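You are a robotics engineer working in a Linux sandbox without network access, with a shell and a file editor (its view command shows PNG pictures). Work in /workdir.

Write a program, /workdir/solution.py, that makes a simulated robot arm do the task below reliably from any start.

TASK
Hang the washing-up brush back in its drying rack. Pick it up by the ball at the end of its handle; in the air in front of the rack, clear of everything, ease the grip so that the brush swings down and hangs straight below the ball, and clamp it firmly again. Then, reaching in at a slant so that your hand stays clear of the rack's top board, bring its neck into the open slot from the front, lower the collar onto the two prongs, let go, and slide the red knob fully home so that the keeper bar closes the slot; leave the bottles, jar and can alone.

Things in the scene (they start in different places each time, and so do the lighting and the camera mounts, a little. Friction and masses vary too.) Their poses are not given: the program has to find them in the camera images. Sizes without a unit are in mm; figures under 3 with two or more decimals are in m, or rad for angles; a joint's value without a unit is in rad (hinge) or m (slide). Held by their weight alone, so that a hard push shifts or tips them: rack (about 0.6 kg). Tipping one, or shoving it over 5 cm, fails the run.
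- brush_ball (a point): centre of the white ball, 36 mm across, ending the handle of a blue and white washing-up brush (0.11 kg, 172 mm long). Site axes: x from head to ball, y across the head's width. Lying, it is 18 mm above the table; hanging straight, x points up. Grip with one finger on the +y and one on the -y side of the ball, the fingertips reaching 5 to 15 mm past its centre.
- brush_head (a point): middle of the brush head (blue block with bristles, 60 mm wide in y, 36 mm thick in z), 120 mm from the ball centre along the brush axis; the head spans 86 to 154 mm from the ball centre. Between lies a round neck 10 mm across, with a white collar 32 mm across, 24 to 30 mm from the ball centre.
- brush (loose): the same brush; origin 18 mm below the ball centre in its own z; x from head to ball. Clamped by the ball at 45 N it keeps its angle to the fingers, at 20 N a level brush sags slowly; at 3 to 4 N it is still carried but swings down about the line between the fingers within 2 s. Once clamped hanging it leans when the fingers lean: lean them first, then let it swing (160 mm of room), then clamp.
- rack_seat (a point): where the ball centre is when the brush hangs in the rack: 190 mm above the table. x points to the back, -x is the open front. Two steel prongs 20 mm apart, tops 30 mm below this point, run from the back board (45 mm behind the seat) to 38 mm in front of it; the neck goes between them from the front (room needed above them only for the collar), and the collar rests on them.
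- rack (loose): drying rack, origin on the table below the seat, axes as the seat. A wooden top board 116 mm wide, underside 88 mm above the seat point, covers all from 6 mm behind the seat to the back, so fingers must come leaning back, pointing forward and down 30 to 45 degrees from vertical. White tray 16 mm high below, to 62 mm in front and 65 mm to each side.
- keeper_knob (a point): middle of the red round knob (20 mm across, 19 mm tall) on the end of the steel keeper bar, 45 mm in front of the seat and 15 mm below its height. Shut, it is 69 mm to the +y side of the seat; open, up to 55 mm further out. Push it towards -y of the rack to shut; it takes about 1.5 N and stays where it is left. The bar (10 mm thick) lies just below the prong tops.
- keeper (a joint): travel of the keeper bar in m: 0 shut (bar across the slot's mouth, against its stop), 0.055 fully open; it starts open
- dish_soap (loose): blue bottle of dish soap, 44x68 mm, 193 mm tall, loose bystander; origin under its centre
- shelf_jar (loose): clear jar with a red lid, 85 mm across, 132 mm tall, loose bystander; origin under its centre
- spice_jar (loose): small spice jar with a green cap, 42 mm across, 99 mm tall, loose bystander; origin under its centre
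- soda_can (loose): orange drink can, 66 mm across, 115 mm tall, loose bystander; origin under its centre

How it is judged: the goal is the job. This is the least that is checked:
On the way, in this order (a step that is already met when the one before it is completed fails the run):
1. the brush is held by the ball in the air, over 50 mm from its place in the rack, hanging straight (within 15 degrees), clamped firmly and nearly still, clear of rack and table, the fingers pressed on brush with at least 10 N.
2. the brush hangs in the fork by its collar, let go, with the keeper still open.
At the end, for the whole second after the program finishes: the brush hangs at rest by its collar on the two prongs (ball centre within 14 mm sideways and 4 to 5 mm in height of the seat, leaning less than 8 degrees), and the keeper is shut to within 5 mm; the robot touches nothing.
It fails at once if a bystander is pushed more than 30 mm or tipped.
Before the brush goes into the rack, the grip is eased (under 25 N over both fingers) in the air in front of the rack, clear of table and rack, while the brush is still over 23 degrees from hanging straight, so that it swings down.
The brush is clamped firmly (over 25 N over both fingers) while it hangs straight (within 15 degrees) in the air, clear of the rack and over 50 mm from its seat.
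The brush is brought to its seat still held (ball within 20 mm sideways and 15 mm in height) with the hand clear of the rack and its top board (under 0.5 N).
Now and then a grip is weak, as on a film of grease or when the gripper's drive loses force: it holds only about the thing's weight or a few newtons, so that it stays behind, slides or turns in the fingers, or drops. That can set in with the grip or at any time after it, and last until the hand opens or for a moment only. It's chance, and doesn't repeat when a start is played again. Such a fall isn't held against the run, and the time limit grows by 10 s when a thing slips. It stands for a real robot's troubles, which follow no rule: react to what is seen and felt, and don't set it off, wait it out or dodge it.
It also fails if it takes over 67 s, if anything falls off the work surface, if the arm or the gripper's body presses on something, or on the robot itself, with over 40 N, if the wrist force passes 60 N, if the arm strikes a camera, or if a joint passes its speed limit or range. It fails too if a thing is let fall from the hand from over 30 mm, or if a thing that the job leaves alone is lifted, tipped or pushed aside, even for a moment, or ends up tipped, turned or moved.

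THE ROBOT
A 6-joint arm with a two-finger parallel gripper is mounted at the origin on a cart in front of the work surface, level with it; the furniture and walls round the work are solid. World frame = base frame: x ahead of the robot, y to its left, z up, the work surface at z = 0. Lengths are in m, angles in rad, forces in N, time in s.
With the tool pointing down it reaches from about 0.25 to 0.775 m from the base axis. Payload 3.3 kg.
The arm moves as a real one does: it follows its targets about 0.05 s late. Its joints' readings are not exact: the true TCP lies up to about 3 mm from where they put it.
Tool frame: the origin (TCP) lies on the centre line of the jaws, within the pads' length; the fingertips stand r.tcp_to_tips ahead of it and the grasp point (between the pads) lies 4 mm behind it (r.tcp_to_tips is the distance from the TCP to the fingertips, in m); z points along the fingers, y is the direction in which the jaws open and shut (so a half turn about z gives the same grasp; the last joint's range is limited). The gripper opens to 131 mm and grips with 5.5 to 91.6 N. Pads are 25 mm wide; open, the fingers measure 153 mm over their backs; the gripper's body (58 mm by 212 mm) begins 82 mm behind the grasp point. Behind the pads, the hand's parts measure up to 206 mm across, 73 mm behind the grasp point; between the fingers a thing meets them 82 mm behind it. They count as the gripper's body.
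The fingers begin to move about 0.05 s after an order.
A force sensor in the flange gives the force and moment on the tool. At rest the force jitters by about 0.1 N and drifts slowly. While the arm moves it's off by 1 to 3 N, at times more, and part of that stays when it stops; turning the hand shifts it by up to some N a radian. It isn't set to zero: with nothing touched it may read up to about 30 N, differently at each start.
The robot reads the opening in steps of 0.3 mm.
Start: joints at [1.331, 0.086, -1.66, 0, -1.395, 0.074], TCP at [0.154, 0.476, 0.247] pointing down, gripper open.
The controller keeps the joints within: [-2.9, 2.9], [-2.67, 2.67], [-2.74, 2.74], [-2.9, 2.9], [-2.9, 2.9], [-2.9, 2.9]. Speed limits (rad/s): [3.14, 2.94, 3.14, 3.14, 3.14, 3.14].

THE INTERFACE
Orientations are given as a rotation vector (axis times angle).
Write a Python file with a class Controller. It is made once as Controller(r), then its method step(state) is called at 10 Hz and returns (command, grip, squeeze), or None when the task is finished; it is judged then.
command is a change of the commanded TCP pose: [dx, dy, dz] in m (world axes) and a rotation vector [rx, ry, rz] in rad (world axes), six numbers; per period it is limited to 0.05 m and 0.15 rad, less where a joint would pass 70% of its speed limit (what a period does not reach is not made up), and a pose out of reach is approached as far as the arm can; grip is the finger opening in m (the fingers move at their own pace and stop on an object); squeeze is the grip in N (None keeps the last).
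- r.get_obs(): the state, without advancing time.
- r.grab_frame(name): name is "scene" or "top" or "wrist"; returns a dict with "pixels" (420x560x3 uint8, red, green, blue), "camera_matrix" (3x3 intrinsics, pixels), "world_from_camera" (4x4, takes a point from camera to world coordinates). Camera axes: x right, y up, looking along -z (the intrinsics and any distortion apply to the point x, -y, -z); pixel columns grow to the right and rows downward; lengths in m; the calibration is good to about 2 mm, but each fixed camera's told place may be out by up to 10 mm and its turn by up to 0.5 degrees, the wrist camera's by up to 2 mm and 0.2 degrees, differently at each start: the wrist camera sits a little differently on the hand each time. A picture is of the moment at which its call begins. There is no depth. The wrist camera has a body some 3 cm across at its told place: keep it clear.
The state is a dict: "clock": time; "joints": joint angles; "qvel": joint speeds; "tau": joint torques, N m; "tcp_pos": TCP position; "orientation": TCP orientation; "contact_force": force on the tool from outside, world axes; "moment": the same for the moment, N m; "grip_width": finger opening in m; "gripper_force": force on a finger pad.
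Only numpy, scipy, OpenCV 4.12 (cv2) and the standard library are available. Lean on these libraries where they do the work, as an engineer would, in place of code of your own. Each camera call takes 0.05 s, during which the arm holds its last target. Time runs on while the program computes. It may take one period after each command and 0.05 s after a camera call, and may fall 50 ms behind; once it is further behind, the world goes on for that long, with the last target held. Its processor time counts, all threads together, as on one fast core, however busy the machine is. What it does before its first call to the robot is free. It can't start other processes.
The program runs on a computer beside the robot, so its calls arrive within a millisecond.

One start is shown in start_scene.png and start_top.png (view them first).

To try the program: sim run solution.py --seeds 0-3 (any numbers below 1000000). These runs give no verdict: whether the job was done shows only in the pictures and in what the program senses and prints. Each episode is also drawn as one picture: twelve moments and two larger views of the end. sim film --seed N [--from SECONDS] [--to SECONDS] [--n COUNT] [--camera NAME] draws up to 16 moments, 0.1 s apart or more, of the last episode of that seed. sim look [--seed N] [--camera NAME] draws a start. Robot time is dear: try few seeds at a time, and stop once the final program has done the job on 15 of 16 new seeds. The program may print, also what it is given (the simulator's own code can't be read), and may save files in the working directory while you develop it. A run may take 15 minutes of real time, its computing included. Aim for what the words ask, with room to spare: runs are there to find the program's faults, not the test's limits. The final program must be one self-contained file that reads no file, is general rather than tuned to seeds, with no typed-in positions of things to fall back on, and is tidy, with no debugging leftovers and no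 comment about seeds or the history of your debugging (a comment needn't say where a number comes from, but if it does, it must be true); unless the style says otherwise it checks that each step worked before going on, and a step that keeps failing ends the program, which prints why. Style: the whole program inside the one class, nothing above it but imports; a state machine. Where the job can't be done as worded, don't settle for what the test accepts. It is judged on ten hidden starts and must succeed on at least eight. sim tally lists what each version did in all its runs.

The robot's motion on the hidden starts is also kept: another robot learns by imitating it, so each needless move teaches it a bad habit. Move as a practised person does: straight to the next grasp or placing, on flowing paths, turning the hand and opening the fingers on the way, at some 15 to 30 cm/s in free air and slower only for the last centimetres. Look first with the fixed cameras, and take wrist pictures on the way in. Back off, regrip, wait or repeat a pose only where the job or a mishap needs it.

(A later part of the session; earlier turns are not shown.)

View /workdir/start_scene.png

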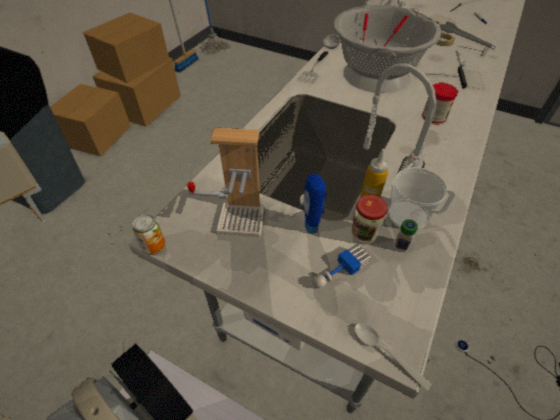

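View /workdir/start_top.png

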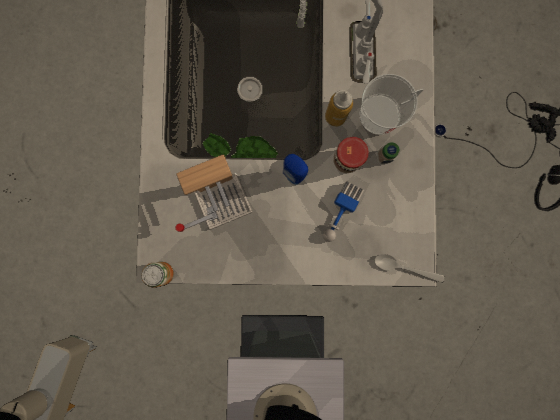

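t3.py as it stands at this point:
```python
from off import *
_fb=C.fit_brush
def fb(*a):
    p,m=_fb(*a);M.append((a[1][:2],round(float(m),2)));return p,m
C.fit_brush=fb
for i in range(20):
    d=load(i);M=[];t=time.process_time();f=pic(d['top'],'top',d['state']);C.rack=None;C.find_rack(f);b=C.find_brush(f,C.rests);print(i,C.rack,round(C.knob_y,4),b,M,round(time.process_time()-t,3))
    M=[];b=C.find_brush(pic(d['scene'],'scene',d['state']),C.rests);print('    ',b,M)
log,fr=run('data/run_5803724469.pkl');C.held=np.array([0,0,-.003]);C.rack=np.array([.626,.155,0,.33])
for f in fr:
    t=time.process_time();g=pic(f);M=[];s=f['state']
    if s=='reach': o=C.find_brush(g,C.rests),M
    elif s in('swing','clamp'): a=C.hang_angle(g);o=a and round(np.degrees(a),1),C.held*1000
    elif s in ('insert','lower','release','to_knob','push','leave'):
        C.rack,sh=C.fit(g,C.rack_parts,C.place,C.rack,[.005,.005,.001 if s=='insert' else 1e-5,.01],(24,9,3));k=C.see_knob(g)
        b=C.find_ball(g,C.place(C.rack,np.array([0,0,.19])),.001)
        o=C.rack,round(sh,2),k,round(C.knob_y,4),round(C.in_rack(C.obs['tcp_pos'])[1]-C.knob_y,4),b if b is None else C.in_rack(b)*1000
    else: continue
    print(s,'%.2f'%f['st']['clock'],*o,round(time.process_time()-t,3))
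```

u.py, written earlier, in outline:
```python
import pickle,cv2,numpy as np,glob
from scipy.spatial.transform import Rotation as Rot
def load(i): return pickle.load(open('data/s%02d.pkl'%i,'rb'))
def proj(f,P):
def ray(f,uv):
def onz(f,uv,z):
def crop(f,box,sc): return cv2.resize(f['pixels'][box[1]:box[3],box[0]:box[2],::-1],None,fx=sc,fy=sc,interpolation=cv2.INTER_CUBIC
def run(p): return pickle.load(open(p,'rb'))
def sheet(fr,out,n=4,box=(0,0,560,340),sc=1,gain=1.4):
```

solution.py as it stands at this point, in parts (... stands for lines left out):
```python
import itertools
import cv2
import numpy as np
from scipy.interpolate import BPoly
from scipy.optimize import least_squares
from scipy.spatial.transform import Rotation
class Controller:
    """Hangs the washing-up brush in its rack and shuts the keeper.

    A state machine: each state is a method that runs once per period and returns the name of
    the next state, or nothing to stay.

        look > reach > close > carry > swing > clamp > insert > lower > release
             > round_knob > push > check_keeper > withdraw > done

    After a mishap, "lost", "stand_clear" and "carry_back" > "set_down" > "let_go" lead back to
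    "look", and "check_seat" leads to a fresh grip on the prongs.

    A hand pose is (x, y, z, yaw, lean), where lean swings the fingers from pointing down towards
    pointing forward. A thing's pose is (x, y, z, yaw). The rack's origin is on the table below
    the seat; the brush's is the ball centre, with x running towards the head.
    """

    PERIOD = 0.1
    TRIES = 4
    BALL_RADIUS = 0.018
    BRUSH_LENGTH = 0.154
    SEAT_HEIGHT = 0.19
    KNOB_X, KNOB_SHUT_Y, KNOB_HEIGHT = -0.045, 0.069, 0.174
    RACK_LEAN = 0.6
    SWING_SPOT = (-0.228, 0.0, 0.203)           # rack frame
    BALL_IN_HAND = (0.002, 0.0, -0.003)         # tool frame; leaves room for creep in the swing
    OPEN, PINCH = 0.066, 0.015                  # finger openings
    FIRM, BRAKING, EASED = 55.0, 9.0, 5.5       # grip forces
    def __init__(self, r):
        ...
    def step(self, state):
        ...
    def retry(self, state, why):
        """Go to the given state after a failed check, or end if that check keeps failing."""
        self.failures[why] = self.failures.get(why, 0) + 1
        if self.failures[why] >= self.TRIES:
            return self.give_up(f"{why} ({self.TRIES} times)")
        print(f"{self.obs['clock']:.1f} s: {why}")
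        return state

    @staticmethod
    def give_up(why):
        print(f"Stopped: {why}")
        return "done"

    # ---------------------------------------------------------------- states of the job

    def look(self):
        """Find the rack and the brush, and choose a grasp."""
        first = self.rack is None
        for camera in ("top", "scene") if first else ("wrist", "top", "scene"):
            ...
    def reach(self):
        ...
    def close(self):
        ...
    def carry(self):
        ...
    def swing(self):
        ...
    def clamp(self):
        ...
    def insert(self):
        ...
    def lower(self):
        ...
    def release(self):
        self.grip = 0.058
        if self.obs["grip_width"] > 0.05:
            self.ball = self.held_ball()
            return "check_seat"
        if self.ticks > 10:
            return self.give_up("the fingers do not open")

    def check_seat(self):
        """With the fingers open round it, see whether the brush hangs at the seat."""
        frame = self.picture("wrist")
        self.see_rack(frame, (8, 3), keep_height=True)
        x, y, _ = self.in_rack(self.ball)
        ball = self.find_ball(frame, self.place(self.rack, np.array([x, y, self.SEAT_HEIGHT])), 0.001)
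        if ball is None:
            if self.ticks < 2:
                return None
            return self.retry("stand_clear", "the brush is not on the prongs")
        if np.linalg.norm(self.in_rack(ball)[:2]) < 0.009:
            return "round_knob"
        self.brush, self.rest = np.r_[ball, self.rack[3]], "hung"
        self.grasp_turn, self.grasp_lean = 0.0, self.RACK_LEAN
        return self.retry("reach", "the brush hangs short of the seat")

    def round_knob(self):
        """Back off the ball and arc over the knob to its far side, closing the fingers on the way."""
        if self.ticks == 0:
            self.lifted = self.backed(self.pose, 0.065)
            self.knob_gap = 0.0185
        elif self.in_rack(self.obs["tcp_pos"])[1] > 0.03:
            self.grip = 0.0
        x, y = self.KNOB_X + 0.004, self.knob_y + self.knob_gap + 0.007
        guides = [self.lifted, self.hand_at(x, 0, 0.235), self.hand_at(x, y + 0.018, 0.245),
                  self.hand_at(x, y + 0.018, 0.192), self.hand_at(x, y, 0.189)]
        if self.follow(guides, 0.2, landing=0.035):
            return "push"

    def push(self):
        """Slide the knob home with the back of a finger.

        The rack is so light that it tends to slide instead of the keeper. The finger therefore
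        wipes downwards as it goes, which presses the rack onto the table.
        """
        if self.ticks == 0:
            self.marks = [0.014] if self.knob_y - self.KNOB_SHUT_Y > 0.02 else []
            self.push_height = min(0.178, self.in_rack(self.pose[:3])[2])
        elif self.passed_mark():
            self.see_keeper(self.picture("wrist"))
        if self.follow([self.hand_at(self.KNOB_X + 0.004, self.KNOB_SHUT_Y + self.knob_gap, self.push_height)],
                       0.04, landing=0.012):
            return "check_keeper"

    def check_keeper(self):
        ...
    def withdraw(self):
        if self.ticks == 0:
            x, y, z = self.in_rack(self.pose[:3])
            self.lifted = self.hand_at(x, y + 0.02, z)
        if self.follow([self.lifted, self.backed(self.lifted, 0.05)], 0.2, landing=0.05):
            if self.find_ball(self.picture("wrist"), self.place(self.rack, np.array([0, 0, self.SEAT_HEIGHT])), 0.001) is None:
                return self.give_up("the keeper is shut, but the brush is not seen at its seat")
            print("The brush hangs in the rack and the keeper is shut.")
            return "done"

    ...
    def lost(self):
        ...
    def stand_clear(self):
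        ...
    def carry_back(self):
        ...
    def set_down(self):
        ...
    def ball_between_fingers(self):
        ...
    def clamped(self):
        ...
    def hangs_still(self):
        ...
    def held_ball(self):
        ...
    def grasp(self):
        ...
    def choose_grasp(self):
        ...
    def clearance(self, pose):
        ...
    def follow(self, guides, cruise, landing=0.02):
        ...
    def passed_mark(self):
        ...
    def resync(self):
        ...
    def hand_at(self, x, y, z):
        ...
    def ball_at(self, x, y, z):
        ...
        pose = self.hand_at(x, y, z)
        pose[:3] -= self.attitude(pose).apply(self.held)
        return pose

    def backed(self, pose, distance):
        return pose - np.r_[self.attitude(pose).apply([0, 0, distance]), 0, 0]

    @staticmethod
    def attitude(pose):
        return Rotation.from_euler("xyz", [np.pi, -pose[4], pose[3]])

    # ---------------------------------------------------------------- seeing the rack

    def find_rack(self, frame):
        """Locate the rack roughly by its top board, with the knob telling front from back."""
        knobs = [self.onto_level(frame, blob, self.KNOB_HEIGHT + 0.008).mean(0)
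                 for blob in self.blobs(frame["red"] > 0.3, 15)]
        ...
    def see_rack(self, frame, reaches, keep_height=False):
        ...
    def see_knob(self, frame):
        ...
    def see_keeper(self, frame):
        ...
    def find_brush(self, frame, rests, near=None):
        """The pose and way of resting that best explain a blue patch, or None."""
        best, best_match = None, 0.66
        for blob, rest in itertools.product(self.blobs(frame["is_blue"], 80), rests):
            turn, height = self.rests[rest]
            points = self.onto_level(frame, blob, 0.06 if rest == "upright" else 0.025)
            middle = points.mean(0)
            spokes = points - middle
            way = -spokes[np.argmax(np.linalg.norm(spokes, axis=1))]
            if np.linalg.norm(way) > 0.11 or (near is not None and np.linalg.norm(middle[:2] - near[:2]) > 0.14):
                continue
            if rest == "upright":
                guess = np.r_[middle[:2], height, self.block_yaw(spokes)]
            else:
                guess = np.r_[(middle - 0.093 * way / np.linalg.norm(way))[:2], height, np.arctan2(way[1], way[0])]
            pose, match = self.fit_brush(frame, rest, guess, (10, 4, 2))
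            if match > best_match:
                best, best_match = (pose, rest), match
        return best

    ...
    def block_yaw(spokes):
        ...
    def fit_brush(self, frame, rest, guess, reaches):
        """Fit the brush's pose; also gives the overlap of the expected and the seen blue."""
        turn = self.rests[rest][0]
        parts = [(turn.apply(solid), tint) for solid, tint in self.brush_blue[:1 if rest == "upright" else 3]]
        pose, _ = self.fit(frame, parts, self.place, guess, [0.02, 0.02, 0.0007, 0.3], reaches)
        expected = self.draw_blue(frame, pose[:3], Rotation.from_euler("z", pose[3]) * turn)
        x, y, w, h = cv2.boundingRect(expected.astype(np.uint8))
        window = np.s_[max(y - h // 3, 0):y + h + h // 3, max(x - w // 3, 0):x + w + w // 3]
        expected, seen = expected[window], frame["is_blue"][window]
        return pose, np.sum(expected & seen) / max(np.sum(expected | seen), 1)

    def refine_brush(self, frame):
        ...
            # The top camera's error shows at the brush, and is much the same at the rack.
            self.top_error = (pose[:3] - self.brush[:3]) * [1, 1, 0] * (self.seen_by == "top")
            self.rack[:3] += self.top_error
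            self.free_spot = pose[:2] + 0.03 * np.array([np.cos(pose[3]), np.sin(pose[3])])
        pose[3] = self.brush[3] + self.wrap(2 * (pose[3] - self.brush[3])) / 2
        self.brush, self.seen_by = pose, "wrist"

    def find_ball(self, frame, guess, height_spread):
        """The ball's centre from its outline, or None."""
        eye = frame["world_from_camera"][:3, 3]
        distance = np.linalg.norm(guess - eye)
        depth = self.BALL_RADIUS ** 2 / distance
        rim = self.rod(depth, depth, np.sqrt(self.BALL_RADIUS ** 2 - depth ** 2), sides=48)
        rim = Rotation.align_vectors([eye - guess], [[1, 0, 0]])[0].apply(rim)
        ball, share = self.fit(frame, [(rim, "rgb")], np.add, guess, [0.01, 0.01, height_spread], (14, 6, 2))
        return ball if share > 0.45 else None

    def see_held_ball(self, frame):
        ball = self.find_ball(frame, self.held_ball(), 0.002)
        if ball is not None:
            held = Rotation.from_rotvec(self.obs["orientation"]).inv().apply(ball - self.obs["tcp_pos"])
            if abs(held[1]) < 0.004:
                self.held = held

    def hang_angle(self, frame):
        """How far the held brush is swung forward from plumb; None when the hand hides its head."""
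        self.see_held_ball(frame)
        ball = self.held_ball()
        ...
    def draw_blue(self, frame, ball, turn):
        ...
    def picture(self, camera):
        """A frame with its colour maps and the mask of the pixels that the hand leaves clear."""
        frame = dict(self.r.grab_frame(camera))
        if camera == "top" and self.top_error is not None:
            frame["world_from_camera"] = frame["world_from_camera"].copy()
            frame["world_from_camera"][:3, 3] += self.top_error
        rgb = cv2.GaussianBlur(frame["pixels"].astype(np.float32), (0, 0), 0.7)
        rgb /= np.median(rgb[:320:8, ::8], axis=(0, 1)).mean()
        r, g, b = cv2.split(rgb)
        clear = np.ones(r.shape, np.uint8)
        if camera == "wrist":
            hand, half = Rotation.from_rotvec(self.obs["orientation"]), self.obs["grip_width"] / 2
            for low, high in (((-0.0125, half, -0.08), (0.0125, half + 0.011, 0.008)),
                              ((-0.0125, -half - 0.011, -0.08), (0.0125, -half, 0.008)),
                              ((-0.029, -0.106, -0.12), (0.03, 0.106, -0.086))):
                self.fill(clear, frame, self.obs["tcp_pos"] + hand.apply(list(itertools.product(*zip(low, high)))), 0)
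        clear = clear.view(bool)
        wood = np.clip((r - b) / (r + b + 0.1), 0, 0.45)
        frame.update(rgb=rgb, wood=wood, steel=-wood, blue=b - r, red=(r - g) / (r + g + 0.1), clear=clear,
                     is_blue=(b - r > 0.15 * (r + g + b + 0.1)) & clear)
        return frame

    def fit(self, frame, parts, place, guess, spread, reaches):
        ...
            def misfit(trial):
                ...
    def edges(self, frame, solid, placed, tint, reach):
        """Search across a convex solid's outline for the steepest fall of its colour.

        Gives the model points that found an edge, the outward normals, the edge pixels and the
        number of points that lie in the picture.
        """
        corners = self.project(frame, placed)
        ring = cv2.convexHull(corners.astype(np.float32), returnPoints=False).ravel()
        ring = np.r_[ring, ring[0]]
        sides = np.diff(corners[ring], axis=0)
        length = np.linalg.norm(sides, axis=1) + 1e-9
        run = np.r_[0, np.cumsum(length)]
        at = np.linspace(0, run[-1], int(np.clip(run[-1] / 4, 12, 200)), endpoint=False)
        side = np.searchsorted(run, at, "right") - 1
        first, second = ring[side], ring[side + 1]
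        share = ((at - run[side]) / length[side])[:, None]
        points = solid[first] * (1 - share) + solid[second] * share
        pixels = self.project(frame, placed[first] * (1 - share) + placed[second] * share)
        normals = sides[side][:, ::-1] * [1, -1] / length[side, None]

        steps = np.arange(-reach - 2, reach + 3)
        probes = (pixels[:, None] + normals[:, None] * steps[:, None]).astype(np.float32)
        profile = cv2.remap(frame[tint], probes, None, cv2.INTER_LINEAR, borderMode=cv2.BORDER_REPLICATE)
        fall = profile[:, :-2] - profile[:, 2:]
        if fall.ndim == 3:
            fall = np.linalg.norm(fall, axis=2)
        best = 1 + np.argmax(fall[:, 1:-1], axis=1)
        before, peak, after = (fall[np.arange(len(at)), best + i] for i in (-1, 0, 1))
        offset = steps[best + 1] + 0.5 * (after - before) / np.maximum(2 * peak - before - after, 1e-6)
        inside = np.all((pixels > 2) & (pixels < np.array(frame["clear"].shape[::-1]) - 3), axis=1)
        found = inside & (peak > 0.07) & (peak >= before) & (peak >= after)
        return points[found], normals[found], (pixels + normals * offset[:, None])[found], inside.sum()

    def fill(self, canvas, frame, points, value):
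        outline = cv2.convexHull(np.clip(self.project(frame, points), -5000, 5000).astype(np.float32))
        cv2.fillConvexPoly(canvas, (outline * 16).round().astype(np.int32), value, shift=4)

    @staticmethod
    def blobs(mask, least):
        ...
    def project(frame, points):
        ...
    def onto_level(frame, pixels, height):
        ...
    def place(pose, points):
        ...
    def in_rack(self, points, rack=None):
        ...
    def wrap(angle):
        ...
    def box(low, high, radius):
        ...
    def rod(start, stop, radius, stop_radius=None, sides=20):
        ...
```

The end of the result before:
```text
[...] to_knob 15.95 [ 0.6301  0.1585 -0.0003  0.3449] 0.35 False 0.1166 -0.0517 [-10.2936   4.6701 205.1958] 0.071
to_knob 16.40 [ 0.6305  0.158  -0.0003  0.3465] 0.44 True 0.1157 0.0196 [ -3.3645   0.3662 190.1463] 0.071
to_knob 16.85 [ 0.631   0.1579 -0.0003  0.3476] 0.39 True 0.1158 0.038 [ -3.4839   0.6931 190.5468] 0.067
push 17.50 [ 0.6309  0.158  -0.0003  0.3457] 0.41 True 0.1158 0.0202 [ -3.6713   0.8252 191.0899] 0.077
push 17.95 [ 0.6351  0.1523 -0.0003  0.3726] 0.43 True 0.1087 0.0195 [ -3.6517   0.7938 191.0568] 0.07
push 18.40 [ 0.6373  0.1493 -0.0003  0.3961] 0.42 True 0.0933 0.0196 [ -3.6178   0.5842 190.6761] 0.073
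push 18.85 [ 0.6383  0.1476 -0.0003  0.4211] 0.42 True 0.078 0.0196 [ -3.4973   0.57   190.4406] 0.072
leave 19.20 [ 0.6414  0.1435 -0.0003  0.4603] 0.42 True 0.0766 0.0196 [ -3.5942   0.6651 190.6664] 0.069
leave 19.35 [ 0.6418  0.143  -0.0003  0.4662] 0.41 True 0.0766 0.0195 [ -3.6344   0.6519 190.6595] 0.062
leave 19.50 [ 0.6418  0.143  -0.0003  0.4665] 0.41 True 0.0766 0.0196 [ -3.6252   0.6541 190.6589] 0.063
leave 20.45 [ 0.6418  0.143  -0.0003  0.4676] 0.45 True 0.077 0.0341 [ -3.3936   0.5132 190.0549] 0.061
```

```bash
cd /workdir; cat > p.py <<'E'
def sub(*pairs,fn='solution.py'):
    s=open(fn).read()
    for a,b in zip(pairs[::2],pairs[1::2]):
        assert s.count(a)==1,(s.count(a),a)
        s=s.replace(a,b)
    open(fn,'w').write(s)
def between(a,b,new,fn='solution.py'):
    s=open(fn).read();i=s.index(a);j=s.index(b,i);open(fn,'w').write(s[:i]+new+s[j:])
E
python3 - <<'E'
from p import *
between('    def find_ball(','    def see_held_ball','''    def find_ball(self, frame, guess, height_spread):
        """The ball's centre from its outline, searched for within about 10 mm of a guess; or None."""
        eye = frame["world_from_camera"][:3, 3]
        depth = self.BALL_RADIUS ** 2 / np.linalg.norm(guess - eye)
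        rim = self.rod(depth, depth, np.sqrt(self.BALL_RADIUS ** 2 - depth ** 2), sides=48)[:48]
        rim = Rotation.align_vectors([eye - guess], [[1, 0, 0]])[0].apply(rim)
        centre, ring = self.project(frame, guess[None]), self.project(frame, guess + rim)
        normals = (ring - centre) / np.linalg.norm(ring - centre, axis=1)[:, None]
        shifts = np.mgrid[-20:21, -20:21].reshape(2, -1).T
        inner, outer = (self.sample(frame["rgb"], shifts[:, None] + ring + side * normals) for side in (-1.5, 1.5))
        contrast = np.minimum(np.linalg.norm(outer - inner, axis=2), 0.2).sum(1)
        guess = self.onto_level(frame, centre + shifts[np.argmax(contrast)], guess[2])[0]
        ball, share = self.fit(frame, [(rim, "rgb")], np.add, guess, [0.005, 0.005, height_spread], (3, 2))
        return ball if share > 0.45 else None

''')
sub('''        probes = (pixels[:, None] + normals[:, None] * steps[:, None]).astype(np.float32)
        profile = cv2.remap(frame[tint], probes, None, cv2.INTER_LINEAR, borderMode=cv2.BORDER_REPLICATE)
''','''        profile = self.sample(frame[tint], pixels[:, None] + normals[:, None] * steps[:, None])
''','''    def fill(self''','''    @staticmethod
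    def sample(image, pixels):
        return cv2.remap(image, pixels.astype(np.float32), None, cv2.INTER_LINEAR, borderMode=cv2.BORDER_REPLICATE)

    def fill(self''',
'((-0.029, -0.106, -0.12), (0.03, 0.106, -0.086))','((-0.029, -0.106, -0.12), (0.029, 0.106, -0.095))',
'pose, _ = self.fit(frame, parts, self.place, guess, [0.02','pose, share = self.fit(frame, parts, self.place, guess, [0.02',
'return pose, np.sum(expected & seen) / max(np.sum(expected | seen), 1)','return pose, np.sqrt(share * np.sum(expected & seen) / max(np.sum(expected | seen), 1))',
"also gives the overlap of the expected and the seen blue.","also gives a match from 0 to 1 of its outline and its blue area.",
'0.15 * (r + g + b + 0.1)','0.12 * (r + g + b + 0.1)',
'self.find_ball(frame, self.held_ball(), 0.002)','self.find_ball(frame, self.held_ball(), 0.0005)')
E
python3 t3.py | sed 's/(array(.*), .flat.)/OK/' | cut -c1-170
```

```text
0 [0.6194 0.13   0.     0.3071] 0.1178 OK [('fl', 0.34), ('on', 0.0), ('up', 0.5), ('fl', 0.88), ('on', 0.76), ('up', 0.41)] 0.157
     OK [('fl', 0.31), ('on', 0.34), ('up', 0.0), ('fl', 0.82), ('on', 0.62), ('up', 0.54)]
1 [0.6001 0.215  0.     0.5949] 0.1107 OK [('fl', 0.42), ('on', 0.36), ('up', 0.56), ('fl', 0.89), ('on', 0.73), ('up', 0.0)] 0.149
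     OK [('fl', 0.34), ('on', 0.32), ('up', 0.48), ('fl', 0.83), ('on', 0.53), ('up', 0.0)]
2 [0.6026 0.1353 0.     0.3398] 0.1155 OK [('fl', 0.37), ('on', 0.36), ('up', 0.43), ('fl', 0.88), ('on', 0.76), ('up', 0.0)] 0.16
     OK [('fl', 0.33), ('on', 0.36), ('up', 0.0), ('fl', 0.8), ('on', 0.61), ('up', 0.0)]
3 [0.5861 0.1191 0.     0.4861] 0.1066 OK [('fl', 0.28), ('on', 0.34), ('up', 0.49), ('fl', 0.87), ('on', 0.73), ('up', 0.0)] 0.148
     OK [('fl', 0.37), ('on', 0.33), ('up', 0.0), ('fl', 0.84), ('on', 0.55), ('up', 0.44)]
4 [0.6209 0.1874 0.     0.4022] 0.1059 OK [('fl', 0.37), ('on', 0.29), ('up', 0.6), ('fl', 0.83), ('on', 0.76), ('up', 0.0)] 0.147
     OK [('fl', 0.36), ('on', 0.32), ('up', 0.0), ('fl', 0.85), ('on', 0.63), ('up', 0.46)]
5 [0.6205 0.1582 0.     0.3283] 0.1132 OK [('fl', 0.47), ('on', 0.44), ('up', 0.59), ('fl', 0.9), ('on', 0.7), ('up', 0.0)] 0.148
     OK [('fl', 0.38), ('on', 0.36), ('up', 0.0), ('fl', 0.83), ('on', 0.56), ('up', 0.51)]
6 [0.6075 0.1351 0.     0.4312] 0.1211 OK [('fl', 0.33), ('on', 0.36), ('up', 0.57), ('fl', 0.84), ('on', 0.71), ('up', 0.35)] 0.155
     OK [('fl', 0.36), ('on', 0.34), ('up', 0.0), ('fl', 0.83), ('on', 0.49), ('up', 0.0)]
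7 [0.613  0.1986 0.     0.384 ] 0.109 OK [('fl', 0.41), ('on', 0.36), ('up', 0.45), ('fl', 0.87), ('on', 0.73), ('up', 0.0)] 0.169
     OK [('fl', 0.34), ('on', 0.36), ('up', 0.0), ('fl', 0.83), ('on', 0.55), ('up', 0.54)]
8 [0.636  0.1354 0.     0.5387] 0.1167 OK [('fl', 0.34), ('on', 0.36), ('up', 0.56), ('fl', 0.84), ('on', 0.74), ('up', 0.29)] 0.151
     OK [('fl', 0.35), ('on', 0.33), ('up', 0.0), ('fl', 0.81), ('on', 0.65), ('up', 0.0)]
9 [0.5979 0.2044 0.     0.5536] 0.1194 OK [('fl', 0.36), ('on', 0.36), ('up', 0.53), ('fl', 0.82), ('on', 0.73), ('up', 0.0)] 0.138
     OK [('fl', 0.33), ('on', 0.32), ('up', 0.0), ('fl', 0.79), ('on', 0.66), ('up', 0.0)]
10 [0.6278 0.1244 0.     0.3499] 0.1143 OK [('fl', 0.36), ('on', 0.0), ('up', 0.62), ('fl', 0.85), ('on', 0.71), ('up', 0.0)] 0.132
     OK [('fl', 0.38), ('on', 0.33), ('up', 0.0), ('fl', 0.79), ('on', 0.67), ('up', 0.51)]
11 [0.5756 0.1541 0.     0.3255] 0.1075 OK [('fl', 0.32), ('on', 0.0), ('up', 0.52), ('fl', 0.9), ('on', 0.75), ('up', 0.0)] 0.248
     OK [('fl', 0.37), ('on', 0.34), ('up', 0.0), ('fl', 0.85), ('on', 0.54), ('up', 0.51)]
12 [0.5943 0.2104 0.     0.3692] 0.1104 OK [('fl', 0.4), ('on', 0.4), ('up', 0.52), ('fl', 0.91), ('on', 0.72), ('up', 0.0)] 0.203
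     OK [('fl', 0.0), ('on', 0.34), ('up', 0.57), ('fl', 0.24), ('on', 0.3), ('up', 0.4), ('fl', 0.85), ('on', 0.58), ('up', 0.55)]
13 [0.6327 0.1994 0.     0.3864] 0.1067 OK [('fl', 0.28), ('on', 0.3), ('up', 0.53), ('fl', 0.83), ('on', 0.74), ('up', 0.0)] 0.202
     OK [('fl', 0.39), ('on', 0.35), ('up', 0.0), ('fl', 0.84), ('on', 0.54), ('up', 0.48)]
14 [0.62   0.1497 0.     0.5783] 0.1161 OK [('fl', 0.35), ('on', 0.0), ('up', 0.42), ('fl', 0.88), ('on', 0.73), ('up', 0.4)] 0.17
     OK [('fl', 0.35), ('on', 0.33), ('up', 0.0), ('fl', 0.81), ('on', 0.6), ('up', 0.52)]
15 [0.6162 0.1941 0.     0.3284] 0.116 OK [('fl', 0.0), ('on', 0.0), ('up', 0.63), ('fl', 0.87), ('on', 0.71), ('up', 0.0)] 0.143
     OK [('fl', 0.33), ('on', 0.31), ('up', 0.0), ('fl', 0.82), ('on', 0.59), ('up', 0.49)]
16 [0.614  0.1232 0.     0.409 ] 0.1085 OK [('fl', 0.31), ('on', 0.33), ('up', 0.56), ('fl', 0.82), ('on', 0.72), ('up', 0.0)] 0.166
     OK [('fl', 0.37), ('on', 0.33), ('up', 0.0), ('fl', 0.83), ('on', 0.57), ('up', 0.53)]
17 [0.604  0.1408 0.     0.4126] 0.1144 OK [('fl', 0.37), ('on', 0.36), ('up', 0.53), ('fl', 0.88), ('on', 0.75), ('up', 0.0)] 0.148
     OK [('fl', 0.39), ('on', 0.34), ('up', 0.0), ('fl', 0.82), ('on', 0.65), ('up', 0.0)]
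18 [0.6034 0.1846 0.     0.3518] 0.1204 OK [('fl', 0.4), ('on', 0.33), ('up', 0.52), ('fl', 0.88), ('on', 0.75), ('up', 0.36)] 0.159
     OK [('fl', 0.33), ('on', 0.34), ('up', 0.0), ('fl', 0.8), ('on', 0.65), ('up', 0.52)]
19 [0.6071 0.212  0.     0.3435] 0.1101 OK [('fl', 0.38), ('on', 0.34), ('up', 0.63), ('fl', 0.85), ('on', 0.73), ('up', 0.36)] 0.153
     OK [('fl', 0.36), ('on', 0.33), ('up', 0.0), ('fl', 0.78), ('on', 0.65), ('up', 0.5)]
reach 2.35 OK [('fl', 0.89), ('on', 0.47), ('up', 0.32), ('fl', 0.0), ('on', 0.0), ('up', 0.0)] 0.121
reach 2.70 OK [('fl', 0.91), ('on', 0.51), ('up', 0.2), ('fl', 0.0), ('on', 0.0), ('up', 0.0)] 0.096
reach 2.95 OK [('fl', 0.93), ('on', 0.48), ('up', 0.0), ('fl', 0.07), ('on', 0.08), ('up', 0.0)] 0.134
swing 6.20 116.0 [-2.8775 -1.1507 -1.5397] 0.052
swing 6.35 116.0 [-2.8149 -1.237  -1.4485] 0.054
swing 6.50 116.0 [-2.8751 -1.1825 -1.4616] 0.059
swing 6.65 96.0 [-1.2265 -0.6553 -4.6008] 0.049
swing 6.80 0.0 [-0.9094 -0.2593 -4.4204] 0.047
swing 6.95 -24.0 [-2.3975 -0.3086 -5.0104] 0.044
swing 7.10 -24.0 [-3.0534 -0.3427 -4.0253] 0.05
swing 7.25 28.0 [-2.3338  0.0675 -3.3932] 0.047
swing 7.40 46.0 [-3.5422 -0.2388 -4.2006] 0.049
swing 7.55 1.5 [-4.3335 -0.3452 -2.8085] 0.049
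swing 7.70 None [-4.7736 -0.333  -3.2071] 0.03
swing 7.85 -10.5 [-4.8008 -0.2685 -3.3435] 0.052
swing 8.00 12.0 [-5.9077 -0.8891 -0.0946] 0.062
swing 8.15 6.0 [-5.9313 -0.539  -0.3109] 0.046
swing 8.30 0.0 [-5.5224 -0.3932 -1.8142] 0.05
swing 8.45 1.5 [-5.4763 -0.475  -1.7343] 0.047
swing 8.60 1.5 [-5.4911 -0.3646 -1.8612] 0.052
swing 8.75 1.5 [-5.4621 -0.4826 -1.782 ] 0.049
swing 8.90 1.5 [-5.4742 -0.4434 -1.7767] 0.047
swing 9.05 1.5 [-5.469  -0.4469 -1.781 ] 0.046
swing 9.20 1.5 [-5.4836 -0.4717 -1.7478] 0.048
swing 9.35 1.5 [-5.4888 -0.4156 -1.7918] 0.055
swing 9.50 1.5 [-5.4752 -0.48   -1.7259] 0.056
swing 9.65 1.5 [-5.4912 -0.4206 -1.7604] 0.048
swing 9.80 1.5 [-5.4542 -0.4653 -1.7252] 0.048
swing 9.95 1.5 [-5.4776 -0.4479 -1.7398] 0.044
clamp 10.60 1.5 [-5.4971 -0.4992 -1.7337] 0.052
insert 11.55 [0.6289 0.1588 0.0026 0.3391] 0.77 True 0.1158 -0.1165 None 0.056
insert 12.00 [0.6295 0.1588 0.0013 0.336 ] 0.68 True 0.1166 -0.1178 None 0.055
insert 12.45 [ 0.6298  0.159  -0.0003  0.3344] 0.42 False 0.1166 -0.1181 None 0.06
lower 14.40 [ 0.6285  0.162  -0.0003  0.2845] 0.17 False 0.1166 -0.1201 [ -4.1798  -3.0686 189.2984] 0.061
release 15.05 [ 0.6296  0.1589 -0.0003  0.3273] 0.31 False 0.1166 -0.1168 [ -2.525    1.1147 187.4932] 0.053
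to_knob 15.50 [ 0.6297  0.1586 -0.0003  0.3361] 0.28 False 0.1166 -0.114 [ -4.8861   1.1259 189.987 ] 0.056
to_knob 15.95 [ 0.6301  0.1585 -0.0003  0.3449] 0.35 False 0.1166 -0.0517 [ -4.195   -0.0068 189.712 ] 0.063
to_knob 16.40 [ 0.6305  0.158  -0.0003  0.3465] 0.44 True 0.1157 0.0196 [ -3.3635   0.3916 190.1874] 0.066
to_knob 16.85 [ 0.631   0.1579 -0.0003  0.3476] 0.39 True 0.1158 0.038 [ -3.5592   0.8045 190.7235] 0.066
push 17.50 [ 0.6309  0.158  -0.0003  0.3457] 0.41 True 0.1158 0.0202 [ -3.6328   0.7978 191.0217] 0.075
push 17.95 [ 0.6351  0.1523 -0.0003  0.3726] 0.43 True 0.1087 0.0195 [ -3.6211   0.7364 190.9821] 0.069
push 18.40 [ 0.6373  0.1493 -0.0003  0.3961] 0.42 True 0.0933 0.0196 [ -3.6478   0.6317 190.752 ] 0.069
push 18.85 [ 0.6383  0.1476 -0.0003  0.4211] 0.42 True 0.078 0.0196 [ -3.4662   0.5361 190.4261] 0.067
leave 19.20 [ 0.6414  0.1435 -0.0003  0.4603] 0.42 True 0.0766 0.0196 [ -3.5509   0.601  190.5645] 0.071
leave 19.35 [ 0.6418  0.143  -0.0003  0.4662] 0.41 True 0.0766 0.0195 [ -3.5771   0.5893 190.5246] 0.062
leave 19.50 [ 0.6418  0.143  -0.0003  0.4665] 0.41 True 0.0766 0.0196 [ -3.5656   0.5828 190.4742] 0.064
leave 20.45 [ 0.6418  0.143  -0.0003  0.4676] 0.45 True 0.077 0.0341 [ -3.399    0.4905 190.0622] 0.061
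```

```bash
cd /workdir; python3 - <<'E'
from p import *
sub('''        self.see_rack(frame, (8, 3), keep_height=True)
        x, y, _ = self.in_rack(self.ball)''','''        x, y, _ = self.in_rack(self.ball)''','self.SEAT_HEIGHT])), 0.001)\n        if ball is None','self.SEAT_HEIGHT])), 0.0005)\n        if ball is None','None, 0.66','None, 0.72','self.knob_gap = 0.0185','self.knob_gap = 0.0195')
E
cat >> wrap.py <<'E'
    def see_rack(s,*a,**k):
        o=super().see_rack(*a,**k);s._n('rack',o,s.rack);return o
    def see_knob(s,*a):
        o=super().see_knob(*a);s._n('knob',o,[s.knob_y,s.in_rack(s.obs['tcp_pos'])[1]-s.knob_y]);return o
    def hang_angle(s,*a):
        o=super().hang_angle(*a);s._n('ang',o if o is None else round(np.degrees(o)),s.held);return o
    def refine_brush(s,*a):
        super().refine_brush(*a);s._n('brush',s.rest+' '+s.seen_by,s.brush)
    def find_ball(s,*a):
        o=super().find_ball(*a)
        if s.state in('check_seat','withdraw'): s._n('ball',o is not None,[] if o is None else s.in_rack(o))
        return o
    def _n(s,a,b,c):
        s._log and s._log[0][0].setdefault('notes',[]).append('%.2f %s %s %s %s'%(s.obs['clock'],s.state,a,b,(np.array(c)*1000).round(1)))
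E
cat > go.sh <<'E'
cat solution.py wrap.py $2 > dev.py; sim run dev.py --seeds $1 | grep -v 'drawn\|printed:'
E
cat >> u.py <<'E'
def last(n=1): return sorted(glob.glob('data/run_*'))[-n:]
def notes(log): print('\n'.join(log[0][0].get('notes',[])))
E
sh go.sh 4-5; python3 - <<'E'
from u import *
for p in last(2):
    log,fr=run(p);print(p);notes(log);show(log,('lower','release','push','check_keeper','withdraw'))
E
```

```text
seed 4: ran (17.1 s)
  peaks (forces smoothed over 0.04 s; joint_speed as a share of its limit): {'wrist_N': 5.03, 'joint_speed': 0.29}
    The brush hangs in the rack and the keeper is shut.
    data/run_6407740405.pkl look@0.0 reach@0.1 close@3.9 carry@4.2 swing@6.0 clamp@7.8 insert@8.2 lower@10.4 release@11.1 check_seat@11.3 round_knob@11.5 push@13.1 check_keeper@14.8 withdraw@15.0 maxcpu 0.128
seed 5: ran (19.9 s)
  peaks (forces smoothed over 0.04 s; joint_speed as a share of its limit): {'wrist_N': 3.39, 'joint_speed': 0.24}
    15.8 s: the keeper is not quite shut
    16.7 s: the keeper is not quite shut
    17.6 s: the keeper is not quite shut
    Stopped: the keeper is not quite shut (4 times)
    data/run_6419233648.pkl look@0.0 reach@0.1 close@4.2 carry@4.7 swing@6.8 clamp@9.2 insert@9.6 lower@11.8 release@12.3 check_seat@12.7 round_knob@12.8 push@14.3 check_keeper@15.8 push@16.0 check_keeper@16.6 push@16.9 check_keeper@17.4 push@17.7 check_keeper@18.3 maxcpu 0.106
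2 run
data/run_6407740405.pkl
2.55 reach brush flat wrist [463.9 -82.2  18.2 374.8]
3.00 reach brush flat wrist [463.2 -82.8  20.  376.7]
6.05 swing ang 116 [-1.4 -1.2  2.8]
6.90 swing ang 28 [-1.4 -0.4  2.9]
7.05 swing ang -24 [-2.2 -0.7  2.4]
7.20 swing ang -9 [-1.5 -0.3 -0.6]
7.35 swing ang -2 [-1.5 -0.1 -0.6]
7.50 swing ang 0 [-1.5 -0.2 -0.5]
7.65 swing ang -3 [-1.6 -0.2 -0.5]
8.00 clamp ang -2 [-1.5 -0.1 -0.6]
8.65 insert rack True [629.  159.    2.1 338.1]
8.65 insert knob True [ 116.  -120.5]
9.10 insert rack True [629.4 158.9   1.6 337. ]
9.10 insert knob True [ 116.5 -118.2]
11.35 check_seat ball True [  2.7   1.3 185.1]
14.20 push rack True [629.6 158.2   1.6 351. ]
14.20 push knob True [83.5 19.4]
14.85 check_keeper rack True [629.8 157.4   1.6 363.5]
14.85 check_keeper knob True [70.  19.5]
15.60 withdraw ball True [  1.7   0.7 188.8]
10.45 lower   [632.7 160.1 197.8] [-13.2   1.1  -5.9] [-0.241  1.25  -0.031] w 34.5 f 55.0 q 55.0 cpu 0.000
10.55 lower   [633.  160.2 198. ] [-12.9   1.5  -5.6] [-0.225  1.244 -0.017] w 34.5 f 55.0 q 55.0 cpu 0.000
10.65 lower   [633.2 160.2 197.3] [-12.5   1.1  -6.2] [-0.212  1.211 -0.03 ] w 34.5 f 55.0 q 55.0 cpu 0.001
10.75 lower   [632.4 159.9 195.1] [-12.9   1.2  -7. ] [-0.225  1.274 -0.03 ] w 34.5 f 55.0 q 55.0 cpu 0.000
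10.85 lower   [632.  159.8 193.3] [-12.5   2.   -6. ] [-0.223  1.251 -0.033] w 34.5 f 55.0 q 55.0 cpu 0.001
10.95 lower   [632.5 159.9 193. ] [-13.    2.   -0.8] [-0.035  0.885  0.006] w 34.5 f 55.0 q 55.0 cpu 0.000
11.05 release [632.6 159.9 192.9] [-13.4   1.8   0.2] [ 0.001  0.799 -0.003] w 34.5 f 55.0 q 55.0 cpu 0.001
11.15 release [632.6 159.9 192.9] [-12.1   2.1  -4.1] [-0.145  1.071 -0.011] w 39.6 f 0.0 q 55.0 cpu 0.000
11.25 release [632.1 159.8 192.6] [-12.5   2.3  -4.7] [-0.16   1.106 -0.007] w 54.9 f 0.0 q 55.0 cpu 0.000
13.10 push    [542.3 281.5 191. ] [-12.3   1.8  -5.2] [-0.215  1.132 -0.04 ] w 0.6 f 0.0 q 55.0 cpu 0.000
13.20 push    [543.8 279.3 190.9] [-11.6   3.2  -4.3] [-0.126  1.1    0.006] w 0.6 f 0.0 q 55.0 cpu 0.000
13.30 push    [545.3 275.2 189.5] [-12.    2.5  -4.2] [-0.171  1.087 -0.025] w 0.6 f 0.0 q 55.0 cpu 0.001
13.40 push    [546.6 270.8 187.9] [-13.    2.1  -5.2] [-0.179  1.117 -0.029] w 0.6 f 0.0 q 55.0 cpu 0.000
13.50 push    [548.1 267.3 186.9] [-13.8   2.9  -3.7] [0.097 1.086 0.132] w 0.6 f 0.7 q 55.0 cpu 0.000
13.60 push    [549.4 263.5 185.8] [-12.7   3.4  -3.5] [0.117 1.02  0.149] w 0.6 f 0.7 q 55.0 cpu 0.000
13.70 push    [550.7 259.8 185.5] [-13.    3.8  -3.9] [0.11  1.027 0.136] w 0.6 f 0.7 q 55.0 cpu 0.001
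13.80 push    [552.  256.  185.2] [-12.3   2.8  -3.8] [0.107 1.025 0.129] w 0.6 f 0.7 q 55.0 cpu 0.000
13.90 push    [553.3 252.3 184.7] [-12.6   3.8  -3.6] [0.107 1.03  0.128] w 0.6 f 0.7 q 55.0 cpu 0.000
14.00 push    [554.6 248.6 184. ] [-12.2   3.7  -2.7] [0.102 1.003 0.14 ] w 0.6 f 0.7 q 55.0 cpu 0.000
14.10 push    [555.9 244.9 183.3] [-12.4   3.7  -3.8] [0.101 1.035 0.147] w 0.6 f 0.7 q 55.0 cpu 0.002
14.20 push    [557.2 241.2 182.5] [-12.7   2.7  -3.4] [0.098 1.032 0.137] w 0.6 f 0.7 q 55.0 cpu 0.043
14.35 push    [558.3 237.3 181.7] [-13.1   3.8  -3.6] [0.128 1.023 0.159] w 0.6 f 0.7 q 55.0 cpu 0.001
14.45 push    [558.8 233.6 181. ] [-12.3   1.9  -3. ] [0.066 1.033 0.116] w 0.6 f 0.7 q 55.0 cpu 0.000
14.55 push    [559.7 230.6 180.8] [-12.4   2.9  -2.8] [0.069 0.995 0.119] w 0.6 f 0.7 q 55.0 cpu 0.000
14.65 push    [560.3 228.6 180.3] [-12.3   3.5  -3.1] [0.083 0.983 0.134] w 0.6 f 0.7 q 55.0 cpu 0.000
14.75 check_keeper [560.7 227.4 180. ] [-12.2   2.5  -3.8] [0.048 1.011 0.106] w 0.6 f 0.7 q 55.0 cpu 0.000
14.85 check_keeper [560.8 227.  179.9] [-12.5   2.2  -3.2] [0.049 0.992 0.12 ] w 0.6 f 0.6 q 55.0 cpu 0.057
15.00 withdraw [560.8 227.  179.9] [-12.3   2.5  -3.6] [0.048 0.996 0.123] w 0.6 f 0.6 q 55.0 cpu 0.000
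15.10 withdraw [560.3 227.8 179.9] [-11.7   0.9  -5.4] [-0.24   1.092 -0.057] w 0.6 f 0.0 q 55.0 cpu 0.001
15.20 withdraw [557.2 232.7 182.3] [-10.7   0.7  -5.8] [-0.215  1.069 -0.024] w 0.6 f 0.0 q 55.0 cpu 0.000
15.30 withdraw [548.6 237.2 189.7] [-10.8   2.8  -6.5] [-0.198  1.147 -0.013] w 0.6 f 0.0 q 55.0 cpu 0.000
15.40 withdraw [540.4 238.9 202.4] [-11.9   0.5  -5. ] [-0.166  1.124  0.001] w 0.6 f 0.0 q 55.0 cpu 0.000
15.50 withdraw [535.  238.1 212.7] [-12.6   1.7  -4.9] [-0.192  1.107 -0.018] w 0.6 f 0.0 q 55.0 cpu 0.000
15.60 withdraw [530.8 236.4 218.9] [-12.    2.4  -4.2] [-0.207  1.102 -0.016] w 0.6 f 0.0 q 55.0 cpu 0.033
data/run_6419233648.pkl
2.95 reach brush flat wrist [ 464.9 -130.9   20.8 -450.5]
3.40 reach brush flat wrist [ 464.7 -131.4   20.8 -450.8]
6.85 swing ang 116 [ 1.1  0.2 -1.7]
7.70 swing ang 36 [-2.2  0.2 -0.6]
7.85 swing ang 12 [-2.4  0.3 -0.6]
8.00 swing ang None [-2.8  0.3 -0.6]
8.15 swing ang -12 [-2.8  0.2 -0.5]
8.30 swing ang 7 [-3.   0.3 -0.4]
8.45 swing ang 6 [-3.   0.3 -0.2]
8.60 swing ang 0 [-3.2  0.4 -0.2]
8.75 swing ang 4 [-3.4  0.1  0.6]
8.90 swing ang 2 [-3.4  0.2  0.7]
9.05 swing ang 2 [-3.5  0.1  0.8]
9.40 clamp ang 3 [-3.5  0.1  0.9]
10.05 insert rack True [624.1 191.6   2.2 395. ]
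10.05 insert knob True [ 107.8 -113.4]
10.50 insert rack True [624.3 191.8   1.5 390.5]
10.50 insert knob True [ 108.  -109.8]
12.65 check_seat ball True [  1.3  -0.3 190. ]
15.20 push rack True [624.2 189.6   1.5 418.7]
15.20 push knob True [84.4 19.9]
15.85 check_keeper rack True [626.4 186.2   1.5 468.7]
15.85 check_keeper knob True [74.8 19.9]
16.70 check_keeper rack True [628.9 183.    1.5 514.5]
16.70 check_keeper knob True [74.8 19.9]
17.55 check_keeper rack True [630.9 179.9   1.5 566. ]
17.55 check_keeper knob True [74.7 19.9]
18.40 check_keeper rack True [633.5 177.    1.5 613.9]
18.40 check_keeper knob True [74.7 19.9]
11.85 lower   [627.5 193.  200. ] [  0.3 -13.2  -3.1] [-1.249  0.806 -0.033] w 34.5 f 55.0 q 55.0 cpu 0.000
11.95 lower   [627.9 193.1 200.3] [  0.6 -13.   -3.8] [-1.254  0.766 -0.048] w 34.5 f 55.0 q 55.0 cpu 0.000
12.05 lower   [628.1 193.2 199.6] [  1.5 -12.6  -3.1] [-1.213  0.715 -0.072] w 34.5 f 55.0 q 55.0 cpu 0.000
12.15 lower   [627.4 192.9 197.4] [  1.3 -13.4  -2.3] [-1.283  0.75  -0.072] w 34.5 f 55.0 q 55.0 cpu 0.000
12.25 lower   [627.3 192.8 196. ] [  1.4 -11.9   1.3] [-0.89   0.444  0.034] w 34.5 f 55.0 q 55.0 cpu 0.000
12.35 release [627.5 192.9 196. ] [  0.3 -12.8   1. ] [-1.008  0.454  0.002] w 34.5 f 55.0 q 55.0 cpu 0.000
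12.45 release [627.5 192.9 195.9] [  1.7 -13.5  -2. ] [-1.204  0.572 -0.066] w 39.6 f 0.0 q 55.0 cpu 0.000
12.55 release [627.5 192.8 195.9] [  1.2 -13.5  -2.3] [-1.2    0.603 -0.049] w 54.9 f 0.0 q 55.0 cpu 0.000
14.30 push    [532.9 303.4 191.2] [  2.  -12.6  -3.3] [-1.234  0.592 -0.09 ] w 0.6 f 0.0 q 55.0 cpu 0.000
14.40 push    [535.2 299.6 190.3] [  1.9 -13.2  -1.1] [-1.187  0.584 -0.036] w 0.6 f 0.0 q 55.0 cpu 0.000
14.50 push    [537.2 295.6 189.3] [  1.3 -13.1  -1.5] [-1.176  0.571 -0.069] w 0.6 f 0.0 q 55.0 cpu 0.000
14.60 push    [538.9 291.5 188.1] [  1.5 -12.8  -2.5] [-1.164  0.574 -0.085] w 0.6 f 0.0 q 55.0 cpu 0.001
14.70 push    [540.5 288.1 187.1] [  0.7 -12.1  -0.5] [-0.959  0.583  0.082] w 0.6 f 0.7 q 55.0 cpu 0.000
14.80 push    [542.1 284.4 186.1] [  0.5 -12.1  -0.4] [-0.888  0.539  0.097] w 0.6 f 0.7 q 55.0 cpu 0.000
14.90 push    [543.4 280.6 184.9] [  0.6 -12.2  -1.2] [-0.911  0.561  0.083] w 0.6 f 0.7 q 55.0 cpu 0.000
15.00 push    [544.9 276.9 183.8] [  1.1 -11.5  -0.4] [-0.938  0.591  0.083] w 0.6 f 0.7 q 55.0 cpu 0.000
15.10 push    [546.3 273.3 182.9] [  0.4 -10.8  -1.4] [-0.937  0.589  0.083] w 0.6 f 0.7 q 55.0 cpu 0.000
15.20 push    [547.8 269.7 182. ] [ -1.2 -11.4  -0.4] [-0.905  0.632  0.112] w 0.6 f 0.7 q 55.0 cpu 0.066
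15.35 push    [548.8 265.5 180.6] [  1.5 -11.1  -1.9] [-0.917  0.492  0.075] w 0.6 f 0.7 q 55.0 cpu 0.000
15.45 push    [548.7 261.  179.2] [  0.6 -12.2  -0.9] [-0.978  0.593  0.079] w 0.6 f 0.7 q 55.0 cpu 0.000
15.55 push    [549.4 257.7 178.9] [  0.6 -11.7  -0.9] [-0.959  0.53   0.07 ] w 0.6 f 0.7 q 55.0 cpu 0.001
15.65 push    [550.1 255.7 179. ] [  1.1 -12.3  -0.8] [-0.969  0.582  0.065] w 0.6 f 0.7 q 55.0 cpu 0.000
15.75 check_keeper [550.5 254.4 179. ] [  0.1 -11.9  -1.1] [-0.985  0.623  0.094] w 0.6 f 0.6 q 55.0 cpu 0.000
15.85 check_keeper [550.6 254.  179. ] [  0.9 -11.7  -1.5] [-0.997  0.628  0.061] w 0.6 f 0.6 q 55.0 cpu 0.061
16.00 push    [550.6 253.9 179.1] [  0.6 -11.8  -2. ] [-1.036  0.692  0.045] w 0.6 f 0.4 q 55.0 cpu 0.001
16.10 push    [550.3 253.4 179. ] [  1.1 -11.6  -0.8] [-0.979  0.587  0.058] w 0.6 f 0.5 q 55.0 cpu 0.000
16.20 push    [550.  251.7 179.1] [  1.  -12.1  -2.8] [-1.086  0.67   0.034] w 0.6 f 0.5 q 55.0 cpu 0.000
16.30 push    [550.  250.1 179.3] [  1.  -12.3  -2.3] [-1.12   0.803  0.052] w 0.6 f 0.5 q 55.0 cpu 0.000
16.40 push    [550.  248.9 179.2] [  0.9 -13.1  -2.8] [-1.159  0.735  0.033] w 0.6 f 0.5 q 55.0 cpu 0.001
16.50 push    [550.  247.9 179.2] [  1.6 -12.8  -2.2] [-1.177  0.702  0.041] w 0.6 f 0.5 q 55.0 cpu 0.001
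16.60 check_keeper [550.  247.4 179.3] [  1.5 -12.   -2.7] [-1.133  0.732  0.031] w 0.6 f 0.5 q 55.0 cpu 0.000
16.70 check_keeper [550.  247.2 179.2] [  0.9 -11.8  -2. ] [-1.085  0.711  0.039] w 0.6 f 0.4 q 55.0 cpu 0.060
16.85 push    [549.7 247.1 179.1] [  1.3 -12.2  -1. ] [-1.053  0.523  0.039] w 0.6 f 0.3 q 55.0 cpu 0.000
16.95 push    [549.  246.  178.3] [  1.3 -12.   -1. ] [-1.041  0.485  0.072] w 0.6 f 0.4 q 55.0 cpu 0.001
17.05 push    [548.1 243.9 177.5] [  0.5 -12.5  -1.1] [-1.07   0.567  0.13 ] w 0.6 f 0.6 q 55.0 cpu 0.000
17.15 push    [548.  242.2 177.6] [  1.6 -12.8  -1. ] [-1.104  0.626  0.089] w 0.6 f 0.5 q 55.0 cpu 0.000
17.25 push    [548.1 240.9 177.8] [  1.4 -11.8  -2.4] [-1.148  0.721  0.045] w 0.6 f 0.4 q 55.0 cpu 0.000
17.35 push    [548.4 240.1 178.2] [  0.4 -12.   -2.6] [-1.155  0.743  0.086] w 0.6 f 0.4 q 55.0 cpu 0.000
17.45 check_keeper [548.8 239.9 178.8] [  0.3 -12.7  -3. ] [-1.244  0.763  0.086] w 0.6 f 0.5 q 55.0 cpu 0.000
17.55 check_keeper [549.  239.9 179.1] [  0.2 -12.6  -3. ] [-1.245  0.751  0.073] w 0.6 f 0.4 q 55.0 cpu 0.071
17.70 push    [549.1 240.  179.2] [  0.1 -12.6  -3.9] [-1.22   0.786  0.087] w 0.6 f 0.4 q 55.0 cpu 0.001
17.80 push    [549.  239.4 179.2] [  0.7 -12.3  -3.2] [-1.186  0.657  0.103] w 0.6 f 0.4 q 55.0 cpu 0.000
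17.90 push    [548.8 237.8 179.3] [  1.1 -13.4  -3.5] [-1.25   0.687  0.064] w 0.6 f 0.4 q 55.0 cpu 0.000
18.00 push    [548.9 236.1 179.4] [  1.2 -12.8  -3.4] [-1.282  0.698  0.075] w 0.6 f 0.4 q 55.0 cpu 0.000
18.10 push    [548.9 234.8 179.4] [  0.8 -12.9  -2.8] [-1.292  0.708  0.094] w 0.6 f 0.4 q 55.0 cpu 0.001
18.20 push    [548.8 233.9 179.5] [ -0.2 -13.1  -1.7] [-1.243  0.756  0.129] w 0.6 f 0.4 q 55.0 cpu 0.001
18.30 check_keeper [548.9 233.3 179.5] [  0.1 -12.6  -2.6] [-1.238  0.749  0.104] w 0.6 f 0.4 q 55.0 cpu 0.000
18.40 check_keeper [548.9 233.1 179.5] [  0.2 -12.2  -2.3] [-1.219  0.742  0.117] w 0.6 f 0.4 q 55.0 cpu 0.067
```

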